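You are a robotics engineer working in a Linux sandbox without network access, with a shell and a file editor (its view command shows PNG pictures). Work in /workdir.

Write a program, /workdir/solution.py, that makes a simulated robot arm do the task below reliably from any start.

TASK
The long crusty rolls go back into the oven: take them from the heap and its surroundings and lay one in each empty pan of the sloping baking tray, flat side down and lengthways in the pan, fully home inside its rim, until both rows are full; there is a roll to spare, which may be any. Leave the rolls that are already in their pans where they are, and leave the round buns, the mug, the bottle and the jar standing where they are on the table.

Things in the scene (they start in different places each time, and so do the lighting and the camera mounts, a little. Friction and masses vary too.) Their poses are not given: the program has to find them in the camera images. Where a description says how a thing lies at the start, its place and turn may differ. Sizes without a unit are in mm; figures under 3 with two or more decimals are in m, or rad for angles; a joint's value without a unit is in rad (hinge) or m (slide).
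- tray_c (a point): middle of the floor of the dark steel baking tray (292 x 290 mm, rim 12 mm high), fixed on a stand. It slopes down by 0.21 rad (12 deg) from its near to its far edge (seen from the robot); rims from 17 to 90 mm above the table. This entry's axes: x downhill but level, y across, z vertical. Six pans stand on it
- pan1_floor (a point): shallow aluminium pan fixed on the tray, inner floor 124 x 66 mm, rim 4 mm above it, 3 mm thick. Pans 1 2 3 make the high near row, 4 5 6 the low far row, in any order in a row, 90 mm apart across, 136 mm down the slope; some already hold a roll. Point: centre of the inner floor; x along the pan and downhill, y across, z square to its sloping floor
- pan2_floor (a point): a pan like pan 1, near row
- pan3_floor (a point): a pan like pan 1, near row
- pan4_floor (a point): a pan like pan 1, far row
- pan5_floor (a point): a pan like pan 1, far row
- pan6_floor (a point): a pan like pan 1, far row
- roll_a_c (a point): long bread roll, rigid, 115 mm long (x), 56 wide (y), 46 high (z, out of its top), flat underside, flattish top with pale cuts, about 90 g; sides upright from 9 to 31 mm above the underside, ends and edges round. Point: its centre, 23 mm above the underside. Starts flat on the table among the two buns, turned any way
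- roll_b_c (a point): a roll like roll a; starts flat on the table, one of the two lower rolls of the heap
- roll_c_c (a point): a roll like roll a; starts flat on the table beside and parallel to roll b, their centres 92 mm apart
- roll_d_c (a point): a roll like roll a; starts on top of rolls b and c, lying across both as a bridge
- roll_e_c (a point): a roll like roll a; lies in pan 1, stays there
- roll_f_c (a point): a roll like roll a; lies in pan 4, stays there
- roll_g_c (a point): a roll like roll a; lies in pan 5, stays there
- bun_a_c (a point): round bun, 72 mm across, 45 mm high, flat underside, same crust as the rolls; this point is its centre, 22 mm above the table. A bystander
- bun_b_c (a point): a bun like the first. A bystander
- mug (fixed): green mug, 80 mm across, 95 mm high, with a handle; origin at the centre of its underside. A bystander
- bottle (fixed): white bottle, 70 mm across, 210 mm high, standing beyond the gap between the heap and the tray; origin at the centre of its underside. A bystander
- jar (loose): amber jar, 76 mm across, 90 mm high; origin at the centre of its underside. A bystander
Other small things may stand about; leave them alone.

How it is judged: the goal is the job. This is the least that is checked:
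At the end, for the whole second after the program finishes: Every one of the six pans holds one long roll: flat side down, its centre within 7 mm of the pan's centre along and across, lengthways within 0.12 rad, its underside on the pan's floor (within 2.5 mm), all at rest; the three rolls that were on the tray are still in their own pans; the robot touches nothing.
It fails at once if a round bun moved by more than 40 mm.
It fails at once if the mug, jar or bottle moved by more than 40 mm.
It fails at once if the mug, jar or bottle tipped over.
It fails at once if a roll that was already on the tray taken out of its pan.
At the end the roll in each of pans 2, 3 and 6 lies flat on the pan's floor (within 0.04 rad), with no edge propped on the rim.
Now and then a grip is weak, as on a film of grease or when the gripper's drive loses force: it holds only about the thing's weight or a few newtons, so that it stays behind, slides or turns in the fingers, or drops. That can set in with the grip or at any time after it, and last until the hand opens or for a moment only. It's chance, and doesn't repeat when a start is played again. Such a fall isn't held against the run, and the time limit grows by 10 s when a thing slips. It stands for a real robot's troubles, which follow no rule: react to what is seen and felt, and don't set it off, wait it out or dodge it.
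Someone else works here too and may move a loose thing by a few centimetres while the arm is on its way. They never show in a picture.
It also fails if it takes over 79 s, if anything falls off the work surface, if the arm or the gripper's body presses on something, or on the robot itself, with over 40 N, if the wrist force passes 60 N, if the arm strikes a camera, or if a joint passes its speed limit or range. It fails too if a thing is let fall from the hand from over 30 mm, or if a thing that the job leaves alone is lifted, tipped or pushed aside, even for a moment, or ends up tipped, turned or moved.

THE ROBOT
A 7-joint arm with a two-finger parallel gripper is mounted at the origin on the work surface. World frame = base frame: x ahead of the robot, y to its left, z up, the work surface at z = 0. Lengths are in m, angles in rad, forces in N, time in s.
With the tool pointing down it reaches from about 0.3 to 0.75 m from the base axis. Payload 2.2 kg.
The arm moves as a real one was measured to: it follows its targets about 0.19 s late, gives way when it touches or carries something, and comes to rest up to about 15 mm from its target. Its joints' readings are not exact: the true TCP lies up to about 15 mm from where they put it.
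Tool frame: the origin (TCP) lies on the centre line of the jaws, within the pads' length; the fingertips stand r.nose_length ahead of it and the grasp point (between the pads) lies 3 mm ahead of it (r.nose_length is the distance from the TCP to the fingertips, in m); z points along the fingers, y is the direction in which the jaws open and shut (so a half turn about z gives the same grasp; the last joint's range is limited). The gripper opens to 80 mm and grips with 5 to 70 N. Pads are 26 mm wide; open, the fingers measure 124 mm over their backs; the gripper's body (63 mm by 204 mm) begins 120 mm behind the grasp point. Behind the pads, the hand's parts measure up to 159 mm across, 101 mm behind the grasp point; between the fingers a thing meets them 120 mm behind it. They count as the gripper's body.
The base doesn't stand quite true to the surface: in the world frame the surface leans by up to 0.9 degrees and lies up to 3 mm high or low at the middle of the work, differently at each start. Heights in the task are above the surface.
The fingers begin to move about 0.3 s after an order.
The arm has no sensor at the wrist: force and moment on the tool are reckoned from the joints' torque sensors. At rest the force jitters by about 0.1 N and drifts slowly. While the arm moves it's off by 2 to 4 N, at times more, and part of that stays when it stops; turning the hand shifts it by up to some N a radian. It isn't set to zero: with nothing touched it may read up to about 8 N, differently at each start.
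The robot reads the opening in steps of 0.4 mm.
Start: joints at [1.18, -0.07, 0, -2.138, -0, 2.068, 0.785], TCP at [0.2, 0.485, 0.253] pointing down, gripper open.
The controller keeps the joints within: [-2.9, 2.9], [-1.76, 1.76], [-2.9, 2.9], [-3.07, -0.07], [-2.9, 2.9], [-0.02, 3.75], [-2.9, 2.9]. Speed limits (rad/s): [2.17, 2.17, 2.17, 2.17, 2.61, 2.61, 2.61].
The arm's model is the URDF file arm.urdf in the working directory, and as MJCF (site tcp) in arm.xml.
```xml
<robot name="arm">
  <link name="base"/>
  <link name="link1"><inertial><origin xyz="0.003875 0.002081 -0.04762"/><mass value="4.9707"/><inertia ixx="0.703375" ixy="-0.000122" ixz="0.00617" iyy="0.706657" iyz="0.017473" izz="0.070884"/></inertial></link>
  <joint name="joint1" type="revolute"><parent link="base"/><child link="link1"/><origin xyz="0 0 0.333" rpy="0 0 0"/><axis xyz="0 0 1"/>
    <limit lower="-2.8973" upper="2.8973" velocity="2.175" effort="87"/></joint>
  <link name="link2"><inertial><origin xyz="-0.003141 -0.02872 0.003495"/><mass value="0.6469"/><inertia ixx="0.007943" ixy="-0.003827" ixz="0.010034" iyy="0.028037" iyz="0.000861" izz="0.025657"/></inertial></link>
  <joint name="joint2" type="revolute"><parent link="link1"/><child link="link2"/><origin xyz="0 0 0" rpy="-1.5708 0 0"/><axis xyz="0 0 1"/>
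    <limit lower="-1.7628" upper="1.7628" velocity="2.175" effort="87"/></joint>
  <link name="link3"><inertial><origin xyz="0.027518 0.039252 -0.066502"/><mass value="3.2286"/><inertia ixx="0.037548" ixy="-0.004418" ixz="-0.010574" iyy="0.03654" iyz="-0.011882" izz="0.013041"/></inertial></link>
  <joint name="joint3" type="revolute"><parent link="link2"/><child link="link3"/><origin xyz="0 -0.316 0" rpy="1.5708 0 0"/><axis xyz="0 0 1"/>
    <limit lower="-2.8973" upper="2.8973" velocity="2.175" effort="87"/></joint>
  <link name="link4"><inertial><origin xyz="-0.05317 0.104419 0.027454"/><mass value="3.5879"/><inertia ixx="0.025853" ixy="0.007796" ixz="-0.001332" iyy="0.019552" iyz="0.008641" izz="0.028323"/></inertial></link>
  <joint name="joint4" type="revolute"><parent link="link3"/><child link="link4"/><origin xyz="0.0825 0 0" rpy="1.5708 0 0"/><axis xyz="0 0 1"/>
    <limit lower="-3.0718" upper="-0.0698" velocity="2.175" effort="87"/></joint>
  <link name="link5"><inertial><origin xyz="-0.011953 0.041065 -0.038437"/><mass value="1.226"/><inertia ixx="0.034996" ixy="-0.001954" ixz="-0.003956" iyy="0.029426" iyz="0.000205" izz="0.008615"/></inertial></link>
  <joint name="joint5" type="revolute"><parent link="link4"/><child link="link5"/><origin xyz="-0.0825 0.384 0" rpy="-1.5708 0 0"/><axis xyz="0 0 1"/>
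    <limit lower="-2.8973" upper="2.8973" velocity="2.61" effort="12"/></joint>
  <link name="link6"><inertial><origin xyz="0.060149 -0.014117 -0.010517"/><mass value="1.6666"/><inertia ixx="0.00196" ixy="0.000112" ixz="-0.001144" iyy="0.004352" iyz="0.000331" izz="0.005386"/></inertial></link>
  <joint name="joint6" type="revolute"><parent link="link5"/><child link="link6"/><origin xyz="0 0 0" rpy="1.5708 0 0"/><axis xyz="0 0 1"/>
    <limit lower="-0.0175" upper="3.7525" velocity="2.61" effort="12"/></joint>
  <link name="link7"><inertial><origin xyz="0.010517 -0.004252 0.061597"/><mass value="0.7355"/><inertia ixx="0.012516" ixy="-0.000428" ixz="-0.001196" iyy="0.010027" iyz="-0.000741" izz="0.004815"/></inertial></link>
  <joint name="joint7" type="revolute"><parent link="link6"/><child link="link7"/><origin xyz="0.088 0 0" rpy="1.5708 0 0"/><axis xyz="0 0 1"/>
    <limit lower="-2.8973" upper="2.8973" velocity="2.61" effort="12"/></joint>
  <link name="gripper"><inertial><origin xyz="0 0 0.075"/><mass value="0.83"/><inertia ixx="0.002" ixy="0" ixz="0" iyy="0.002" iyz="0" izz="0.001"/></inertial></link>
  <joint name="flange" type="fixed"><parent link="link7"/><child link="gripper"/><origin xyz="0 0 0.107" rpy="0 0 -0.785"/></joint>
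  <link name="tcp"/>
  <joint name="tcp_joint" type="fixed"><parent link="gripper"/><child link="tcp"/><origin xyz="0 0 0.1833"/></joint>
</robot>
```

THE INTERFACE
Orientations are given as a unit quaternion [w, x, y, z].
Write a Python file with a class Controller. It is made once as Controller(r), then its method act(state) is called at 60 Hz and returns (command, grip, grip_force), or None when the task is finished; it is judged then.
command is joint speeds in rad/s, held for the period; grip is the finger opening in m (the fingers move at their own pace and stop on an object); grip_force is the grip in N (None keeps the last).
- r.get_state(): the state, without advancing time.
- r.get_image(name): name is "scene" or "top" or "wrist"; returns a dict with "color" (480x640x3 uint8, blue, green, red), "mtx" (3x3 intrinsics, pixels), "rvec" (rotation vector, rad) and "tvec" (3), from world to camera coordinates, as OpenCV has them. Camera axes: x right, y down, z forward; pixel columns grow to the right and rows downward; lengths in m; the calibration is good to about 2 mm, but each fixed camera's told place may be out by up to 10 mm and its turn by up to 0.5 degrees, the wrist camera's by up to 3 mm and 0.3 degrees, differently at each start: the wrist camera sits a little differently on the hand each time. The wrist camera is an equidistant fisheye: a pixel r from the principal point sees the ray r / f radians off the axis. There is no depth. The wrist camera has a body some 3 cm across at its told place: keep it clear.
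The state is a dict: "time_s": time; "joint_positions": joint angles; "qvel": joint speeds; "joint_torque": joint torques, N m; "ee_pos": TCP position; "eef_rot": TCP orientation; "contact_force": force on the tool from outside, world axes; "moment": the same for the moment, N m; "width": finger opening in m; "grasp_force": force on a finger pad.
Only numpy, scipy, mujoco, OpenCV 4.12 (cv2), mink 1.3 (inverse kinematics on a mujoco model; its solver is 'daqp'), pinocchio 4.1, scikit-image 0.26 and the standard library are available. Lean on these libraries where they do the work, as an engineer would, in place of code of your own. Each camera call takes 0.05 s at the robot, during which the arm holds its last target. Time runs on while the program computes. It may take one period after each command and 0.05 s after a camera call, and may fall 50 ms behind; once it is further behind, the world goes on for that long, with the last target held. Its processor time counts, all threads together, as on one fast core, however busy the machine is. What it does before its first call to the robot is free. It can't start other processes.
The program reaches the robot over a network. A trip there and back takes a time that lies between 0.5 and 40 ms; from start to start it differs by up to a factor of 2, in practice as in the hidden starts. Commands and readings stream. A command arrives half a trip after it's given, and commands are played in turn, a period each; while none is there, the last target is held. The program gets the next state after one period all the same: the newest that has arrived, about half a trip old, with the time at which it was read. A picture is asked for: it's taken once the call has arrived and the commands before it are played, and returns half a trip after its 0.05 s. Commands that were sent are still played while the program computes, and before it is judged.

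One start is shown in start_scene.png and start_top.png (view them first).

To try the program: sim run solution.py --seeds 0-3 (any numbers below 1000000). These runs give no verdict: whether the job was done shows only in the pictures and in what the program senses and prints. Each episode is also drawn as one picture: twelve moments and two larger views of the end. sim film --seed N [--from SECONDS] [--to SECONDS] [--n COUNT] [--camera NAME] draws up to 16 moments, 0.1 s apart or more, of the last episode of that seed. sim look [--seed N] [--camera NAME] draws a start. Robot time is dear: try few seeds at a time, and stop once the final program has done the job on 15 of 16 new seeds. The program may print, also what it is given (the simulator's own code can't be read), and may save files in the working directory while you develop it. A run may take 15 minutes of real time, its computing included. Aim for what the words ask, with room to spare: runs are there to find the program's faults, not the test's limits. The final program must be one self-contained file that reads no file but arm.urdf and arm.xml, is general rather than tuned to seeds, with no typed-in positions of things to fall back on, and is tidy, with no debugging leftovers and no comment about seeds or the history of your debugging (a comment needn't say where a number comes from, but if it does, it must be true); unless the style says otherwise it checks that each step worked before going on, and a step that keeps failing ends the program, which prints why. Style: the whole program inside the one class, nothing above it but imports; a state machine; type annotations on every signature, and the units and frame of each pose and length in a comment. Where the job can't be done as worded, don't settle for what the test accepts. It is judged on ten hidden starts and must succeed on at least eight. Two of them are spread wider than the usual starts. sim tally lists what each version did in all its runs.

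View /workdir/start_scene.png

View /workdir/start_top.png

```bash
cd /workdir; ls -la; cat arm.xml; sim --help; nproc; free -g; python -V
```

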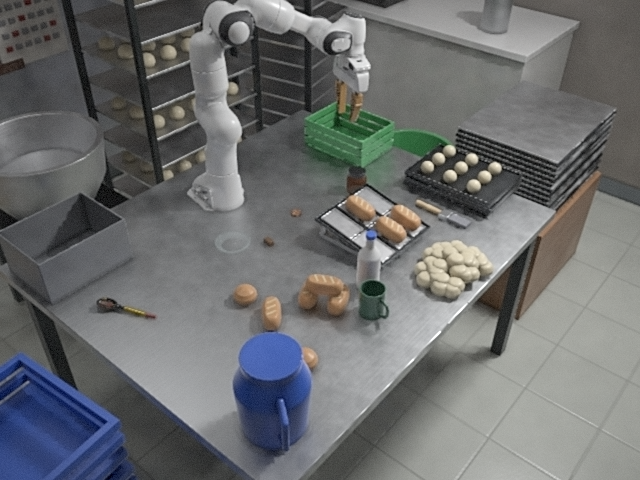

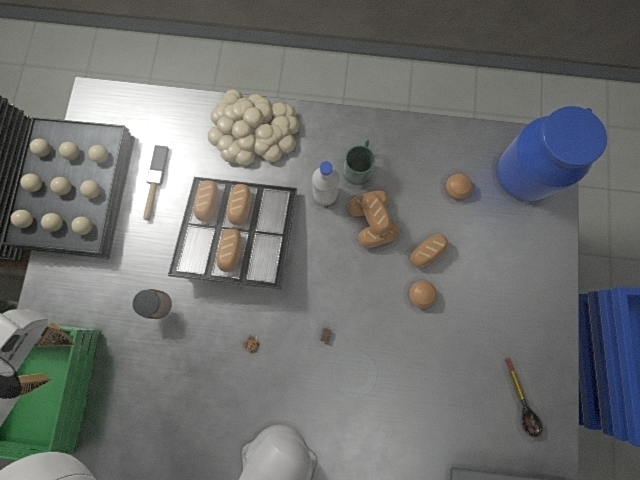

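```text
total 904
drwxr-xr-x  3 agent agent   4096 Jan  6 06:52 .
drwxr-xr-x 23 root  root    4096 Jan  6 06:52 ..
-rw-r--r--  1 agent agent   3568 Jan  1  1970 arm.urdf
-rw-r--r--  1 agent agent   2538 Jan  1  1970 arm.xml
drwxr-xr-x  2 agent agent   4096 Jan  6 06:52 pics
-rw-r--r--  1 agent agent 472871 Jan  1  1970 start_scene.png
-rw-r--r--  1 agent agent 428033 Jan  1  1970 start_top.png
<mujoco model="arm">
  <compiler angle="radian" eulerseq="XYZ"/>
  <worldbody>
    <body name="link1" pos="0 0 0.333" euler="0 0 0">
      <joint name="joint1" axis="0 0 1" range="-2.8973 2.8973" armature="0.254"/>
      <inertial pos="0.003875 0.002081 -0.04762" mass="4.9707" fullinertia="0.703375 0.706657 0.070884 -0.000122 0.00617 0.017473"/>
      <body name="link2" pos="0 0 0" euler="-1.5708 0 0">
        <joint name="joint2" axis="0 0 1" range="-1.7628 1.7628" armature="0.169"/>
        <inertial pos="-0.003141 -0.02872 0.003495" mass="0.6469" fullinertia="0.007943 0.028037 0.025657 -0.003827 0.010034 0.000861"/>
        <body name="link3" pos="0 -0.316 0" euler="1.5708 0 0">
          <joint name="joint3" axis="0 0 1" range="-2.8973 2.8973" armature="0.118"/>
          <inertial pos="0.027518 0.039252 -0.066502" mass="3.2286" fullinertia="0.037548 0.03654 0.013041 -0.004418 -0.010574 -0.011882"/>
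          <body name="link4" pos="0.0825 0 0" euler="1.5708 0 0">
            <joint name="joint4" axis="0 0 1" range="-3.0718 -0.0698" armature="0.106"/>
            <inertial pos="-0.05317 0.104419 0.027454" mass="3.5879" fullinertia="0.025853 0.019552 0.028323 0.007796 -0.001332 0.008641"/>
            <body name="link5" pos="-0.0825 0.384 0" euler="-1.5708 0 0">
              <joint name="joint5" axis="0 0 1" range="-2.8973 2.8973" armature="0.0643"/>
              <inertial pos="-0.011953 0.041065 -0.038437" mass="1.226" fullinertia="0.034996 0.029426 0.008615 -0.001954 -0.003956 0.000205"/>
              <body name="link6" pos="0 0 0" euler="1.5708 0 0">
                <joint name="joint6" axis="0 0 1" range="-0.0175 3.7525" armature="0.0464"/>
                <inertial pos="0.060149 -0.014117 -0.010517" mass="1.6666" fullinertia="0.00196 0.004352 0.005386 0.000112 -0.001144 0.000331"/>
                <body name="link7" pos="0.088 0 0" euler="1.5708 0 0">
                  <joint name="joint7" axis="0 0 1" range="-2.8973 2.8973" armature="0.0324"/>
                  <inertial pos="0.010517 -0.004252 0.061597" mass="0.7355" fullinertia="0.012516 0.010027 0.004815 -0.000428 -0.001196 -0.000741"/>
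                  <body name="gripper" pos="0 0 0.107" euler="0 0 -0.785">
                    <inertial pos="0 0 0.075" mass="0.83" diaginertia="0.002 0.002 0.001"/>
                    <site name="tcp" pos="0 0 0.1833"/>
                  </body>
                </body>
              </body>
            </body>
          </body>
        </body>
      </body>
    </body>
  </worldbody>
</mujoco>usage: sim [-h] {run,look,film,tally} ...

positional arguments:
  {run,look,film,tally}

options:
  -h, --help            show this help message and exit
4
               total        used        free      shared  buff/cache   available
Mem:               7           0           6           0           0           7
Swap:              0           0           0
Python 3.13.15
```

```bash
cd /workdir; sim run --help; sim look --help; sim film --help; sim tally --help; sim tally; ls pics; for s in 1 2 3 4 5 6; do sim look --seed $s --camera top; done; sim look --seed 1 --camera wrist; ls pics
```

```text
usage: sim run [-h] [--seeds SEEDS] [--film] program

positional arguments:
  program

options:
  -h, --help     show this help message and exit
  --seeds SEEDS
  --film
usage: sim look [-h] [--seed SEED] [--camera CAMERA]

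options:
  -h, --help       show this help message and exit
  --seed SEED
  --camera CAMERA
usage: sim film [-h] [--seed SEED] [--from START] [--to STOP] [--n N]
                [--camera CAMERA]

options:
  -h, --help       show this help message and exit
  --seed SEED
  --from START
  --to STOP
  --n N
  --camera CAMERA
usage: sim tally [-h] [program]

positional arguments:
  program

options:
  -h, --help  show this help message and exit
no runs yet
picture: /workdir/pics/look_1.png
picture: /workdir/pics/look_2.png
picture: /workdir/pics/look_3.png
picture: /workdir/pics/look_4.png
picture: /workdir/pics/look_5.png
picture: /workdir/pics/look_6.png
picture: /workdir/pics/look_7.png
look_1.png
look_2.png
look_3.png
look_4.png
look_5.png
look_6.png
look_7.png
```

```bash
cd /workdir; python -c "
import cv2,numpy as np
im=[cv2.imread(f'pics/look_{i}.png') for i in range(1,8)]
print([i.shape for i in im])
cv2.imwrite('m.png',np.vstack([np.hstack(im[0:3]),np.hstack(im[3:6])]))"
```

View /workdir/m.png

View /workdir/pics/look_7.png

```text
[(480, 640, 3), (480, 640, 3), (480, 640, 3), (480, 640, 3), (480, 640, 3), (480, 640, 3), (480, 640, 3)]
```

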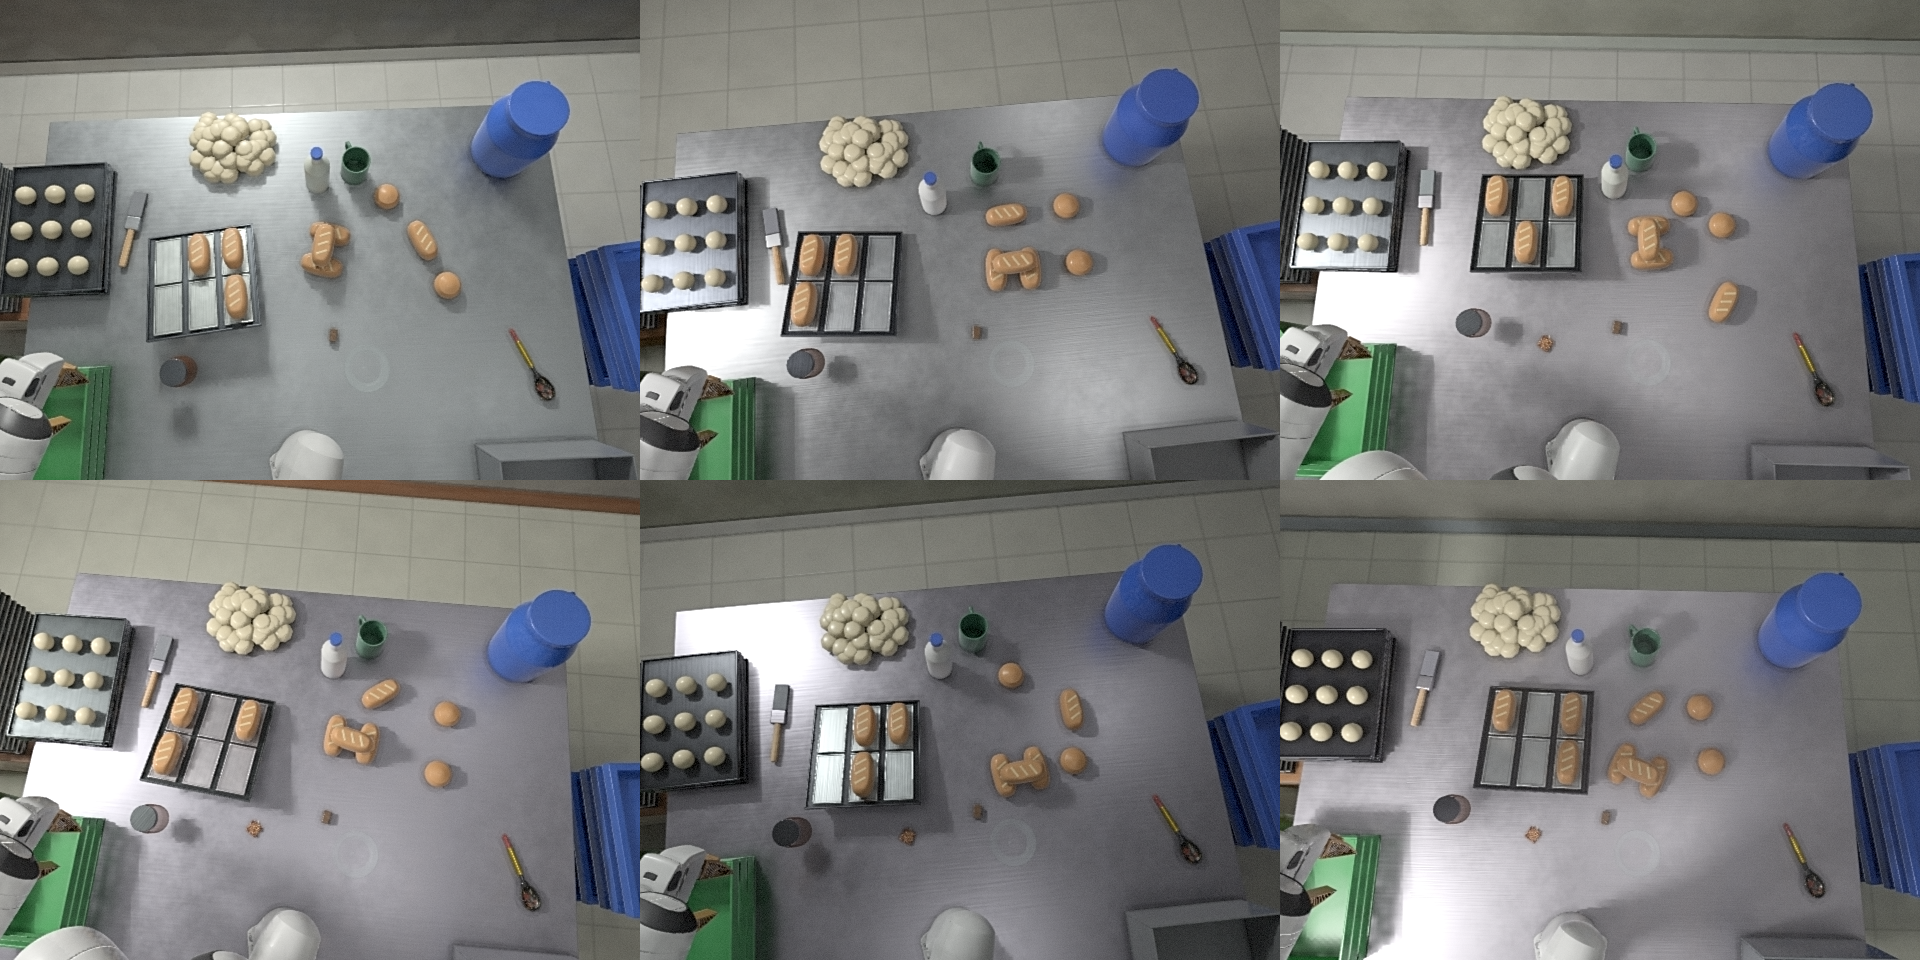

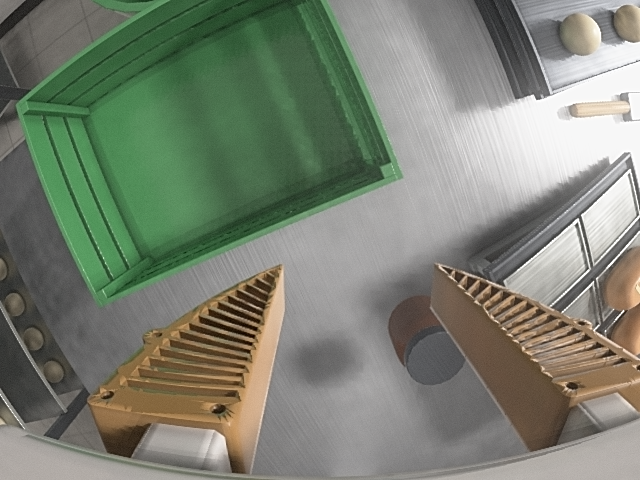

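```bash
cd /workdir; mkdir -p dev data; cat > dev/probe.py <<'E'
import numpy as np, mujoco, cv2, pickle, time
from scipy.spatial.transform import Rotation as Rot
class Controller:
    def __init__(s,r):
        s.m=mujoco.MjModel.from_xml_path('arm.xml'); s.d=mujoco.MjData(s.m)
        s.r=r; s.log=[]; s.im=[]; s.g=s.run(); s.grip=0.08
        print([a for a in dir(r) if not a.startswith('_')], r.nose_length)
    def fk(s,q):
        s.d.qpos[:]=q; mujoco.mj_kinematics(s.m,s.d); mujoco.mj_comPos(s.m,s.d)
        return s.d.site_xpos[0].copy(), s.d.site_xmat[0].reshape(3,3).copy()
    def ik(s,p,R,q):
        q=q.copy()
        for i in range(100):
            pp,RR=s.fk(q); e=np.r_[p-pp,Rot.from_matrix(R@RR.T).as_rotvec()]
            J=np.zeros((6,7)); mujoco.mj_jacSite(s.m,s.d,J[:3],J[3:],0)
            Ji=np.linalg.pinv(J); dq=Ji@e+(np.eye(7)-Ji@J)@(np.array([0,0,-q[2],0,0,0,0]))*.5
            q+=dq*min(1,.3/abs(dq).max())
            if abs(dq).max()<1e-5:break
        return q
    def snap(s,n):
        im=s.r.get_image(n); st=s.r.get_state(); s.im.append((n,im,s.st,st,s.qt.copy()))
    def go(s,p,yaw,T,tilt=0):
        R=Rot.from_euler('z',yaw).as_matrix()@Rot.from_euler('y',tilt).as_matrix()@np.diag([1.,-1,-1])
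        q1=s.ik(np.array(p),R,s.qt); q0=s.qt.copy(); n=int(T*60)
        for i in range(1,n+1):
            u=i/n; q=q0+(q1-q0)*(10*u**3-15*u**4+6*u**5); v=(q-s.qt)*60; s.qt=q; yield v
        for i in range(50): yield np.zeros(7)
        print(p,np.round((s.st['ee_pos']-p)*1e3,1),np.round(s.st['joint_positions']-s.qt,4),np.round(s.st['contact_force'],1))
    def run(s):
        s.qt=np.array(s.st['joint_positions']); print(s.st)
        for n in('top','scene','wrist'): s.snap(n); print(s.im[-1][1]['mtx'],s.im[-1][1]['rvec'],s.im[-1][1]['tvec'], s.im[-1][1].keys())
        for p,y,T in[([.45,.18,.30],0,1.5),([.47,.18,.20],0,1.),([.5,.12,.2],0,1.),([.45,-.15,.3],0,1.2),([.45,-.2,.2],0,1),([.45,-.2,.2],1.2,1.2),([.45,-.2,.2],-1.2,2)]:
            yield from s.go(p,y,T)
            s.snap('wrist'); s.snap('top'); s.snap('scene')
        for g in (0.056,0.0,0.08):
            s.grip=g
            for i in range(80): yield np.zeros(7)
            s.snap('wrist')
        pickle.dump((s.log,s.im),open(f'data/probe_{time.time():.0f}_{np.random.randint(1e6)}.pkl','wb'))
    def act(s,st):
        s.st=st
        try:v=next(s.g)
        except StopIteration:return None
        s.log.append((st,s.qt.copy(),s.grip))
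        return v,s.grip,20.
E
time sim run dev/probe.py --seeds 1; ls data pics
```

```text
seed 1: ran (21.5 s, 0.08 s of it while the program computed)
  peaks (forces smoothed over 0.04 s; joint_speed as a share of its limit): {'wrist_N': 2.11, 'joint_speed': 0.8}
  printed:
    ['Unreachable', 'get_image', 'get_state', 'nose_length'] 0.022
    {'time_s': 0.0, 'joint_positions': array([ 1.18000391e+00, -7.09107272e-02,  4.44145682e-06, -2.14108325e+00,
            6.21373239e-06,  2.06802817e+00,  7.84990450e-01]), 'qvel': array([-0.00075461,  0.00048886,  0.00069378,  0.00095388,  0.00055591,
            0.00088508,  0.00023305]), 'joint_torque': array([  0.48714652, -28.10317679,   0.43685553,  24.46421914,
             0.55504372,   3.13325621,  -0.06195727]), 'ee_pos': array([0.19955932, 0.4843985 , 0.25209912]), 'eef_rot': array([ 5.94379024e-04,  8.30936051e-01,  5.56366902e-01, -8.92345171e-04]), 'contact_force': array([-0.22084348, -3.78155933, -1.04286402]), 'moment': array([-0.16830819,  0.05353949, -0.18211688]), 'grasp_force': 0.0, 'width': 0.080379}
    [[441.95088943   0.         319.33708466]
     [  0.         441.95088943 240.44828458]
     [  0.           0.           1.        ]] [ 2.06136968 -2.1458469   0.22146995] [-0.02051805  0.54882946  1.12706326] dict_keys(['color', 'mtx', 'rvec', 'tvec'])
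    [[640.04929194   0.         322.97643354]
     [  0.         640.04929194 245.82820474]
     [  0.           0.           1.        ]] [ 2.13291595  0.74272977 -0.36431526] [-0.39906745 -0.16629527  2.3984687 ] dict_keys(['color', 'mtx', 'rvec', 'tvec'])
    [[371.64829954   0.         317.82339826]
     [  0.         371.64829954 241.00159455]
     [  0.           0.           1.        ]] [-2.85959352  0.56718764  0.06424218] [0.02357786 0.48050271 0.53914158] dict_keys(['color', 'mtx', 'rvec', 'tvec'])
    [0.45, 0.18, 0.3] [ 6.5  2.1 -3.8] [ 0.0117  0.0192 -0.0132  0.0091  0.      0.0145 -0.0093] [-4.4 -2.9 -1. ]
    [0.47, 0.18, 0.2] [-3.2 -0.1 -2.5] [ 0.0151  0.0093 -0.0132  0.0087  0.     -0.0198  0.0055] [-5.4 -1.3 -2.2]
    [0.5, 0.12, 0.2] [-7.8 -1.6 -0.8] [ 0.0129 -0.0124 -0.0126 -0.014   0.     -0.0111  0.017 ] [-6.4 -2.7 -0.3]
    [0.45, -0.15, 0.3] [ 5.3 -0.9 -1.9] [ 0.0108  0.0075 -0.0094 -0.0002 -0.      0.0193  0.0153] [-4.3 -3.  -0.4]
    [0.45, -0.2, 0.2] [-1.5  2.4 -2.1] [ 0.0125  0.0091 -0.0095  0.009   0.     -0.0179  0.0186] [-4.3 -3.2 -1.1]
    [0.45, -0.2, 0.2] [-1.3  2.3 -2. ] [ 0.0124  0.0091 -0.0094  0.009   0.     -0.0171  0.0184] [-0.2 -2.7  0.7]
    [0.45, -0.2, 0.2] [-1.3  2.3 -2. ] [ 0.0125  0.0091 -0.0095  0.009  -0.     -0.017  -0.0065] [-6.6  0.2 -1.2]
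seed 1 drawn, picture: /workdir/pics/film_1_1.png
1 run
data:
probe_1799218455_26990.pkl

pics:
film_1_1.png
look_1.png
look_2.png
look_3.png
look_4.png
look_5.png
look_6.png
look_7.png

real	0m25.873s
user	0m0.034s
sys	0m0.004s
```

```bash
cd /workdir; cat > dev/a.py <<'E'
import pickle,glob,cv2,numpy as np
from scipy.spatial.transform import Rotation as Rot
np.set_printoptions(precision=4,suppress=True,linewidth=160)
log,im=pickle.load(open(glob.glob('data/probe*')[0],'rb'))
W=[x for x in im if x[0]=='wrist']
for n,i,s0,s,q in W:
    Rc=cv2.Rodrigues(i['rvec'])[0].T; c=-Rc@i['tvec']; R=Rot.from_quat(s['eef_rot'],scalar_first=True).as_matrix()
    print(s0['time_s'],s['time_s'],R.T@(c-s['ee_pos']),Rot.from_matrix(R.T@Rc).as_rotvec(),s['width'],s['grasp_force'])
print(R.T@Rc)
I=[w[1]['color'] for w in W[1:]]
cv2.imwrite('m.png',np.vstack([np.hstack(I[0:3]),np.hstack(I[3:6]),np.hstack(I[7:10])]))
import matplotlib
E
python dev/a.py
```

View /workdir/m.png

View /workdir/pics/film_1_1.png

```text
0.0 0.15 [ 0.0665 -0.0235 -0.1635] [-0.1793 -0.1782  1.5642] 0.080379 0.0
2.4833 2.5417 [ 0.0665 -0.0235 -0.1635] [-0.1794 -0.1782  1.5642] 0.080028 0.0
4.475 4.525 [ 0.0665 -0.0235 -0.1635] [-0.1794 -0.1782  1.5642] 0.080028 0.0
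6.4583 6.5083 [ 0.0665 -0.0235 -0.1635] [-0.1794 -0.1782  1.5642] 0.080028 0.0
8.65 8.7 [ 0.0665 -0.0235 -0.1635] [-0.1794 -0.1782  1.5642] 0.080028 0.0
10.6333 10.6833 [ 0.0665 -0.0235 -0.1635] [-0.1794 -0.1782  1.5643] 0.080028 0.0
12.8167 12.875 [ 0.0665 -0.0235 -0.1635] [-0.1794 -0.1782  1.5642] 0.080028 0.0
15.8083 15.8583 [ 0.0664 -0.0235 -0.1635] [-0.1793 -0.1782  1.5641] 0.080028 0.0
17.2917 17.3417 [ 0.0665 -0.0235 -0.1635] [-0.1793 -0.1782  1.5642] 0.05616 0.0
18.675 18.725 [ 0.0664 -0.0235 -0.1635] [-0.1794 -0.1782  1.5642] 0.000351 0.0
20.0583 20.1167 [ 0.0665 -0.0235 -0.1635] [-0.1794 -0.1781  1.5642] 0.080028 0.0
[[-0.0007 -0.9742 -0.2257]
 [ 1.     -0.0009  0.0007]
 [-0.0009 -0.2257  0.9742]]
Traceback (most recent call last):
  File "/workdir/dev/a.py", line 12, in <module>
    import matplotlib
ModuleNotFoundError: No module named 'matplotlib'
```

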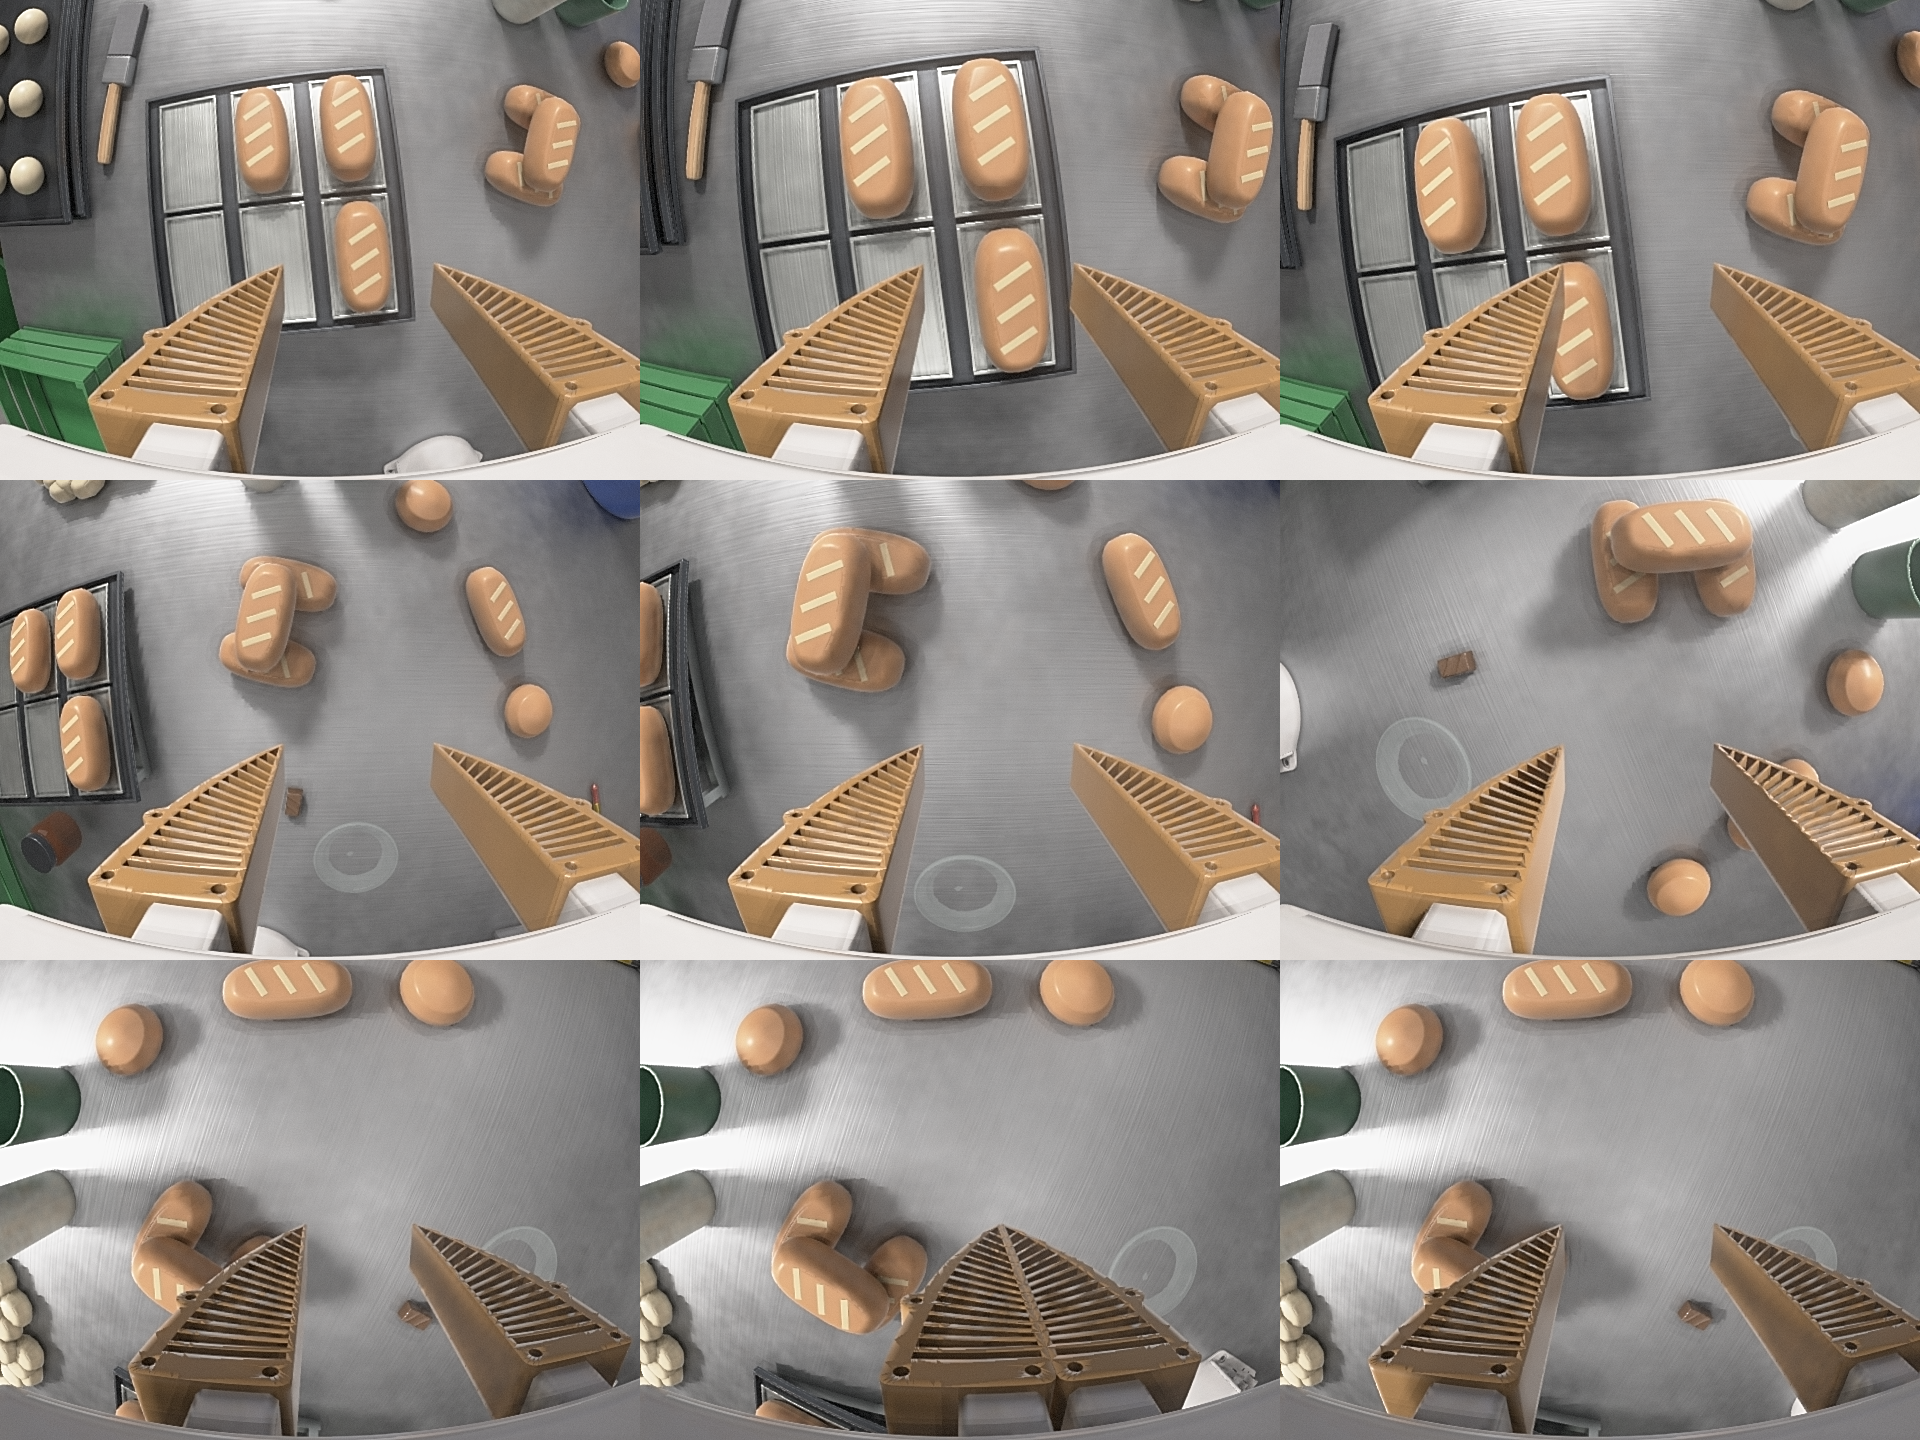

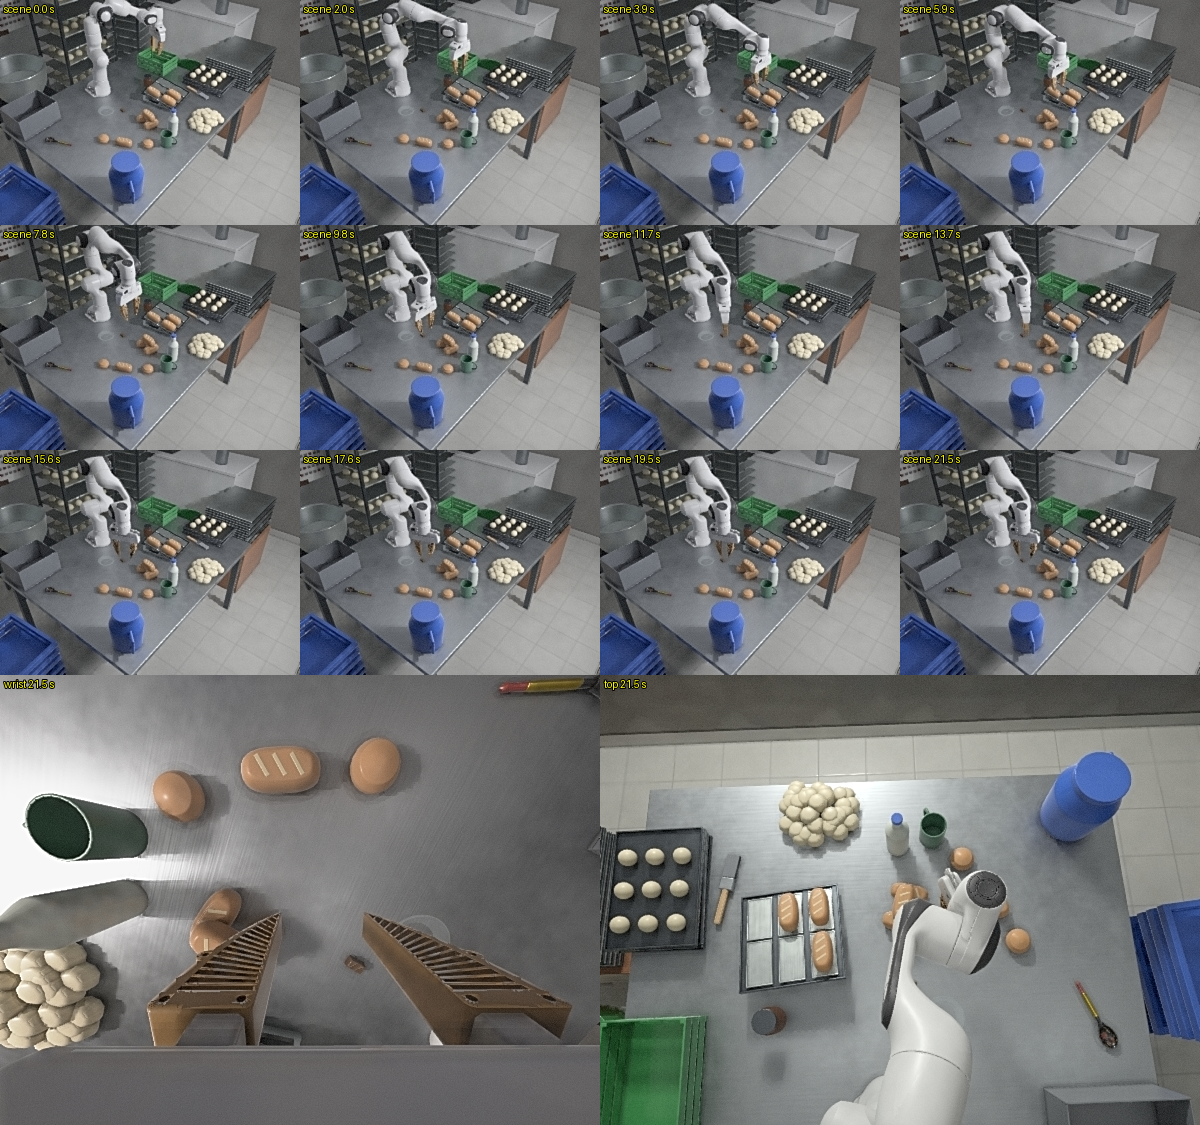

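```bash
cd /workdir; cat > dev/a.py <<'E'
import pickle,glob,cv2,numpy as np
np.set_printoptions(precision=4,suppress=True,linewidth=200)
log,im=pickle.load(open(glob.glob('data/probe*')[0],'rb'))
W=[x for x in im if x[0]=='wrist']
z=lambda i,x,y,w,h,k:cv2.resize(W[i][1]['color'][y:y+h,x:x+w],None,fx=k,fy=k,interpolation=cv2.INTER_CUBIC)
cv2.imwrite('m.png',z(2,80,35,380,370,4))
cv2.imwrite('m2.png',np.hstack([z(5,130,30,180,200,5),z(6,290,0,200,200,5)]))
t=np.array([l[0]['time_s'] for l in log]);q=np.array([l[0]['joint_positions'] for l in log]);qt=np.array([l[1] for l in log])
for i in list(range(0,150,5)): print(round(t[i],3),qt[i]-q[i],log[i][0]['qvel'],log[i][0]['contact_force'].round(1))
print([(round(l[0]['time_s'],2),l[2],round(l[0]['width'],4)) for l in log[-245:-60:4]])
E
python dev/a.py
```

View /workdir/m.png

View /workdir/m2.png

```text
0.0 [-0. -0. -0. -0. -0. -0.  0.] [-0.0008  0.0005  0.0007  0.001   0.0006  0.0009  0.0002] [-0.2 -3.8 -1. ]
0.233 [-0.0022 -0.0004  0.     -0.0001 -0.     -0.0003  0.001 ] [0.0005 0.0001 0.0003 0.0004 0.0002 0.0001 0.0012] [-0.3 -3.8 -1.1]
0.317 [-0.012  -0.0023 -0.     -0.0007 -0.     -0.0016  0.0058] [-0.0001 -0.0004  0.0003 -0.001  -0.0006 -0.0002  0.0008] [-0.3 -3.7 -1. ]
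0.4 [-0.0334 -0.0065  0.     -0.0019 -0.     -0.0046  0.016 ] [-0.017  -0.0006 -0.0007  0.0001  0.0001 -0.0002  0.0097] [-0.7 -3.3 -0.8]
0.483 [-0.0645 -0.0133  0.0002 -0.0037 -0.     -0.0094  0.029 ] [-0.1001 -0.     -0.0032 -0.0009 -0.      0.0005  0.0844] [-0.4 -1.4 -0.8]
0.567 [-0.1003 -0.0228  0.0008 -0.0064  0.     -0.0161  0.0427] [-0.2369  0.0005 -0.0114  0.0001 -0.0004 -0.0004  0.1501] [-0.7 -2.4 -0.3]
0.65 [-0.1359 -0.0347  0.0023 -0.0098  0.     -0.0246  0.0574] [-0.4084 -0.0087 -0.0248 -0.0003 -0.0013 -0.0017  0.2046] [-1.7 -0.3 -1.2]
0.733 [-0.1669 -0.0468  0.0048 -0.0136 -0.     -0.0344  0.0728] [-0.5886 -0.0371 -0.0353 -0.0002 -0.     -0.0024  0.2541] [-4.2 -1.  -1.7]
0.817 [-0.1903 -0.0574  0.0079 -0.0179  0.     -0.0426  0.0875] [-0.756  -0.0786 -0.0412  0.0011 -0.     -0.0662  0.2994] [-1.1  1.4 -2.4]
0.9 [-0.2044 -0.0651  0.0113 -0.0224  0.     -0.0462  0.1002] [-0.8902 -0.1171 -0.0414 -0.0001 -0.0008 -0.1135  0.3406] [-1.4 -0.7 -0.3]
0.983 [-0.2083 -0.0699  0.0145 -0.0268 -0.     -0.0464  0.1094] [-0.9788 -0.147  -0.0375 -0.0002 -0.0019 -0.1444  0.3747] [-1.6 -2.3 -0.7]
1.067 [-0.2021 -0.0716  0.017  -0.031  -0.     -0.0441  0.114 ] [-1.0168 -0.1648 -0.028  -0.0013 -0.001  -0.1601  0.395 ] [-0.9 -2.8 -2.1]
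1.15 [-0.1865 -0.0707  0.0188 -0.034  -0.     -0.0402  0.1133] [-1.0014 -0.1773 -0.0169 -0.0171 -0.0016 -0.1547  0.4004] [-1.5 -2.8 -3.3]
1.233 [-0.1629 -0.0667  0.0196 -0.0348 -0.     -0.0358  0.1077] [-0.936  -0.1832 -0.0068 -0.0396 -0.0002 -0.1393  0.3874] [-2.1 -2.4 -2. ]
1.317 [-0.1332 -0.0601  0.0198 -0.0331 -0.     -0.031   0.0974] [-0.822  -0.1792 -0.0008 -0.0559  0.0001 -0.1188  0.3579] [-2.3 -4.6  0.1]
1.4 [-0.1006 -0.0516  0.0198 -0.0296 -0.     -0.0261  0.0837] [-0.6726 -0.163  -0.0008 -0.0651 -0.0007 -0.0952  0.3119] [-2.3 -5.6 -1.3]
1.483 [-0.0682 -0.0422  0.0198 -0.0251  0.     -0.0215  0.0679] [-0.5019 -0.1398 -0.0005 -0.0653 -0.0006 -0.069   0.2557] [-3.  -4.7  1.2]
1.567 [-0.04   -0.0331  0.0198 -0.0204 -0.     -0.0177  0.052 ] [-0.3252 -0.1075 -0.0001 -0.0563 -0.0002 -0.0438  0.1959] [-3.1 -3.8 -1.8]
1.65 [-0.0205 -0.0258  0.0198 -0.0162 -0.     -0.0153  0.0383] [-0.1632 -0.0715  0.0004 -0.0459 -0.0007 -0.0199  0.1415] [-4.3 -4.  -0.7]
1.733 [-0.0125 -0.0214  0.0198 -0.013  -0.     -0.0144  0.0282] [-0.0371 -0.0374  0.0008 -0.0304 -0.0002 -0.0024  0.103 ] [-4.2 -2.9 -0.5]
1.817 [-0.0117 -0.0195  0.0192 -0.011  -0.     -0.0144  0.0206] [ 0.0006 -0.0105  0.0228 -0.016  -0.0008  0.0002  0.0792] [-6.  -3.2 -1.6]
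1.9 [-0.0118 -0.0192  0.0167 -0.0101  0.     -0.0144  0.015 ] [ 0.0007  0.0002  0.033  -0.01   -0.0001 -0.0008  0.0529] [-4.3 -3.8 -1.1]
1.983 [-0.0118 -0.0192  0.0144 -0.0094 -0.     -0.0144  0.0117] [-0.0001  0.0012  0.0205 -0.0052  0.0004 -0.0007  0.0281] [-4.2 -3.   0.2]
2.067 [-0.0118 -0.0192  0.0133 -0.0092 -0.     -0.0144  0.0101] [ 0.0002  0.0004  0.0057 -0.0019 -0.0004  0.0003  0.0119] [-4.3 -3.3 -0.5]
2.15 [-0.0118 -0.0192  0.0132 -0.0091 -0.     -0.0144  0.0096] [ 0.     -0.0004  0.0004  0.0002 -0.0002 -0.0002  0.0033] [-4.3 -3.4 -0.7]
2.233 [-0.0118 -0.0192  0.0132 -0.0091 -0.     -0.0145  0.0094] [-0.0006 -0.0005  0.0002 -0.0011 -0.0012  0.0003  0.0019] [-4.2 -3.5 -0.7]
2.317 [-0.0118 -0.0192  0.0132 -0.0091 -0.     -0.0144  0.0093] [ 0.0003  0.0003  0.     -0.0006  0.0003  0.0004  0.0012] [-4.3 -3.1 -0.7]
2.4 [-0.0117 -0.0192  0.0132 -0.0091  0.     -0.0144  0.0093] [-0.      0.0003  0.0009 -0.0004 -0.001   0.0005  0.0004] [-4.4 -3.1 -0.8]
2.483 [-0.0117 -0.0192  0.0132 -0.0091 -0.     -0.0144  0.0093] [-0.0006  0.0004  0.0001  0.0001 -0.0002  0.0005  0.0003] [-4.4 -2.9 -1. ]
2.725 [-0.0119 -0.0179  0.0132 -0.01   -0.     -0.0123  0.0091] [-0.0001 -0.0002 -0.0001  0.0001 -0.0001 -0.0004 -0.0006] [-4.5 -2.9 -1.1]
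[(15.72, 0.08, 0.08), (15.79, 0.08, 0.08), (16.01, 0.056, 0.08), (16.07, 0.056, 0.08), (16.14, 0.056, 0.08), (16.21, 0.056, 0.08), (16.27, 0.056, 0.0797), (16.34, 0.056, 0.0751), (16.41, 0.056, 0.0691), (16.48, 0.056, 0.0625), (16.54, 0.056, 0.0579), (16.61, 0.056, 0.0565), (16.68, 0.056, 0.0562), (16.74, 0.056, 0.0562), (16.81, 0.056, 0.0562), (16.88, 0.056, 0.0562), (16.94, 0.056, 0.0562), (17.01, 0.056, 0.0562), (17.07, 0.056, 0.0562), (17.14, 0.056, 0.0562), (17.21, 0.056, 0.0562), (17.27, 0.056, 0.0562), (17.39, 0.0, 0.0562), (17.46, 0.0, 0.0562), (17.52, 0.0, 0.0562), (17.59, 0.0, 0.0562), (17.66, 0.0, 0.0555), (17.73, 0.0, 0.0512), (17.79, 0.0, 0.0453), (17.86, 0.0, 0.0386), (17.93, 0.0, 0.0319), (17.99, 0.0, 0.0253), (18.06, 0.0, 0.0186), (18.12, 0.0, 0.0119), (18.19, 0.0, 0.0053), (18.26, 0.0, 0.0014), (18.32, 0.0, 0.0004), (18.39, 0.0, 0.0004), (18.46, 0.0, 0.0004), (18.52, 0.0, 0.0004), (18.59, 0.0, 0.0004), (18.66, 0.0, 0.0004), (18.77, 0.08, 0.0004), (18.84, 0.08, 0.0004), (18.91, 0.08, 0.0004), (18.98, 0.08, 0.0004), (19.04, 0.08, 0.0007)]
```

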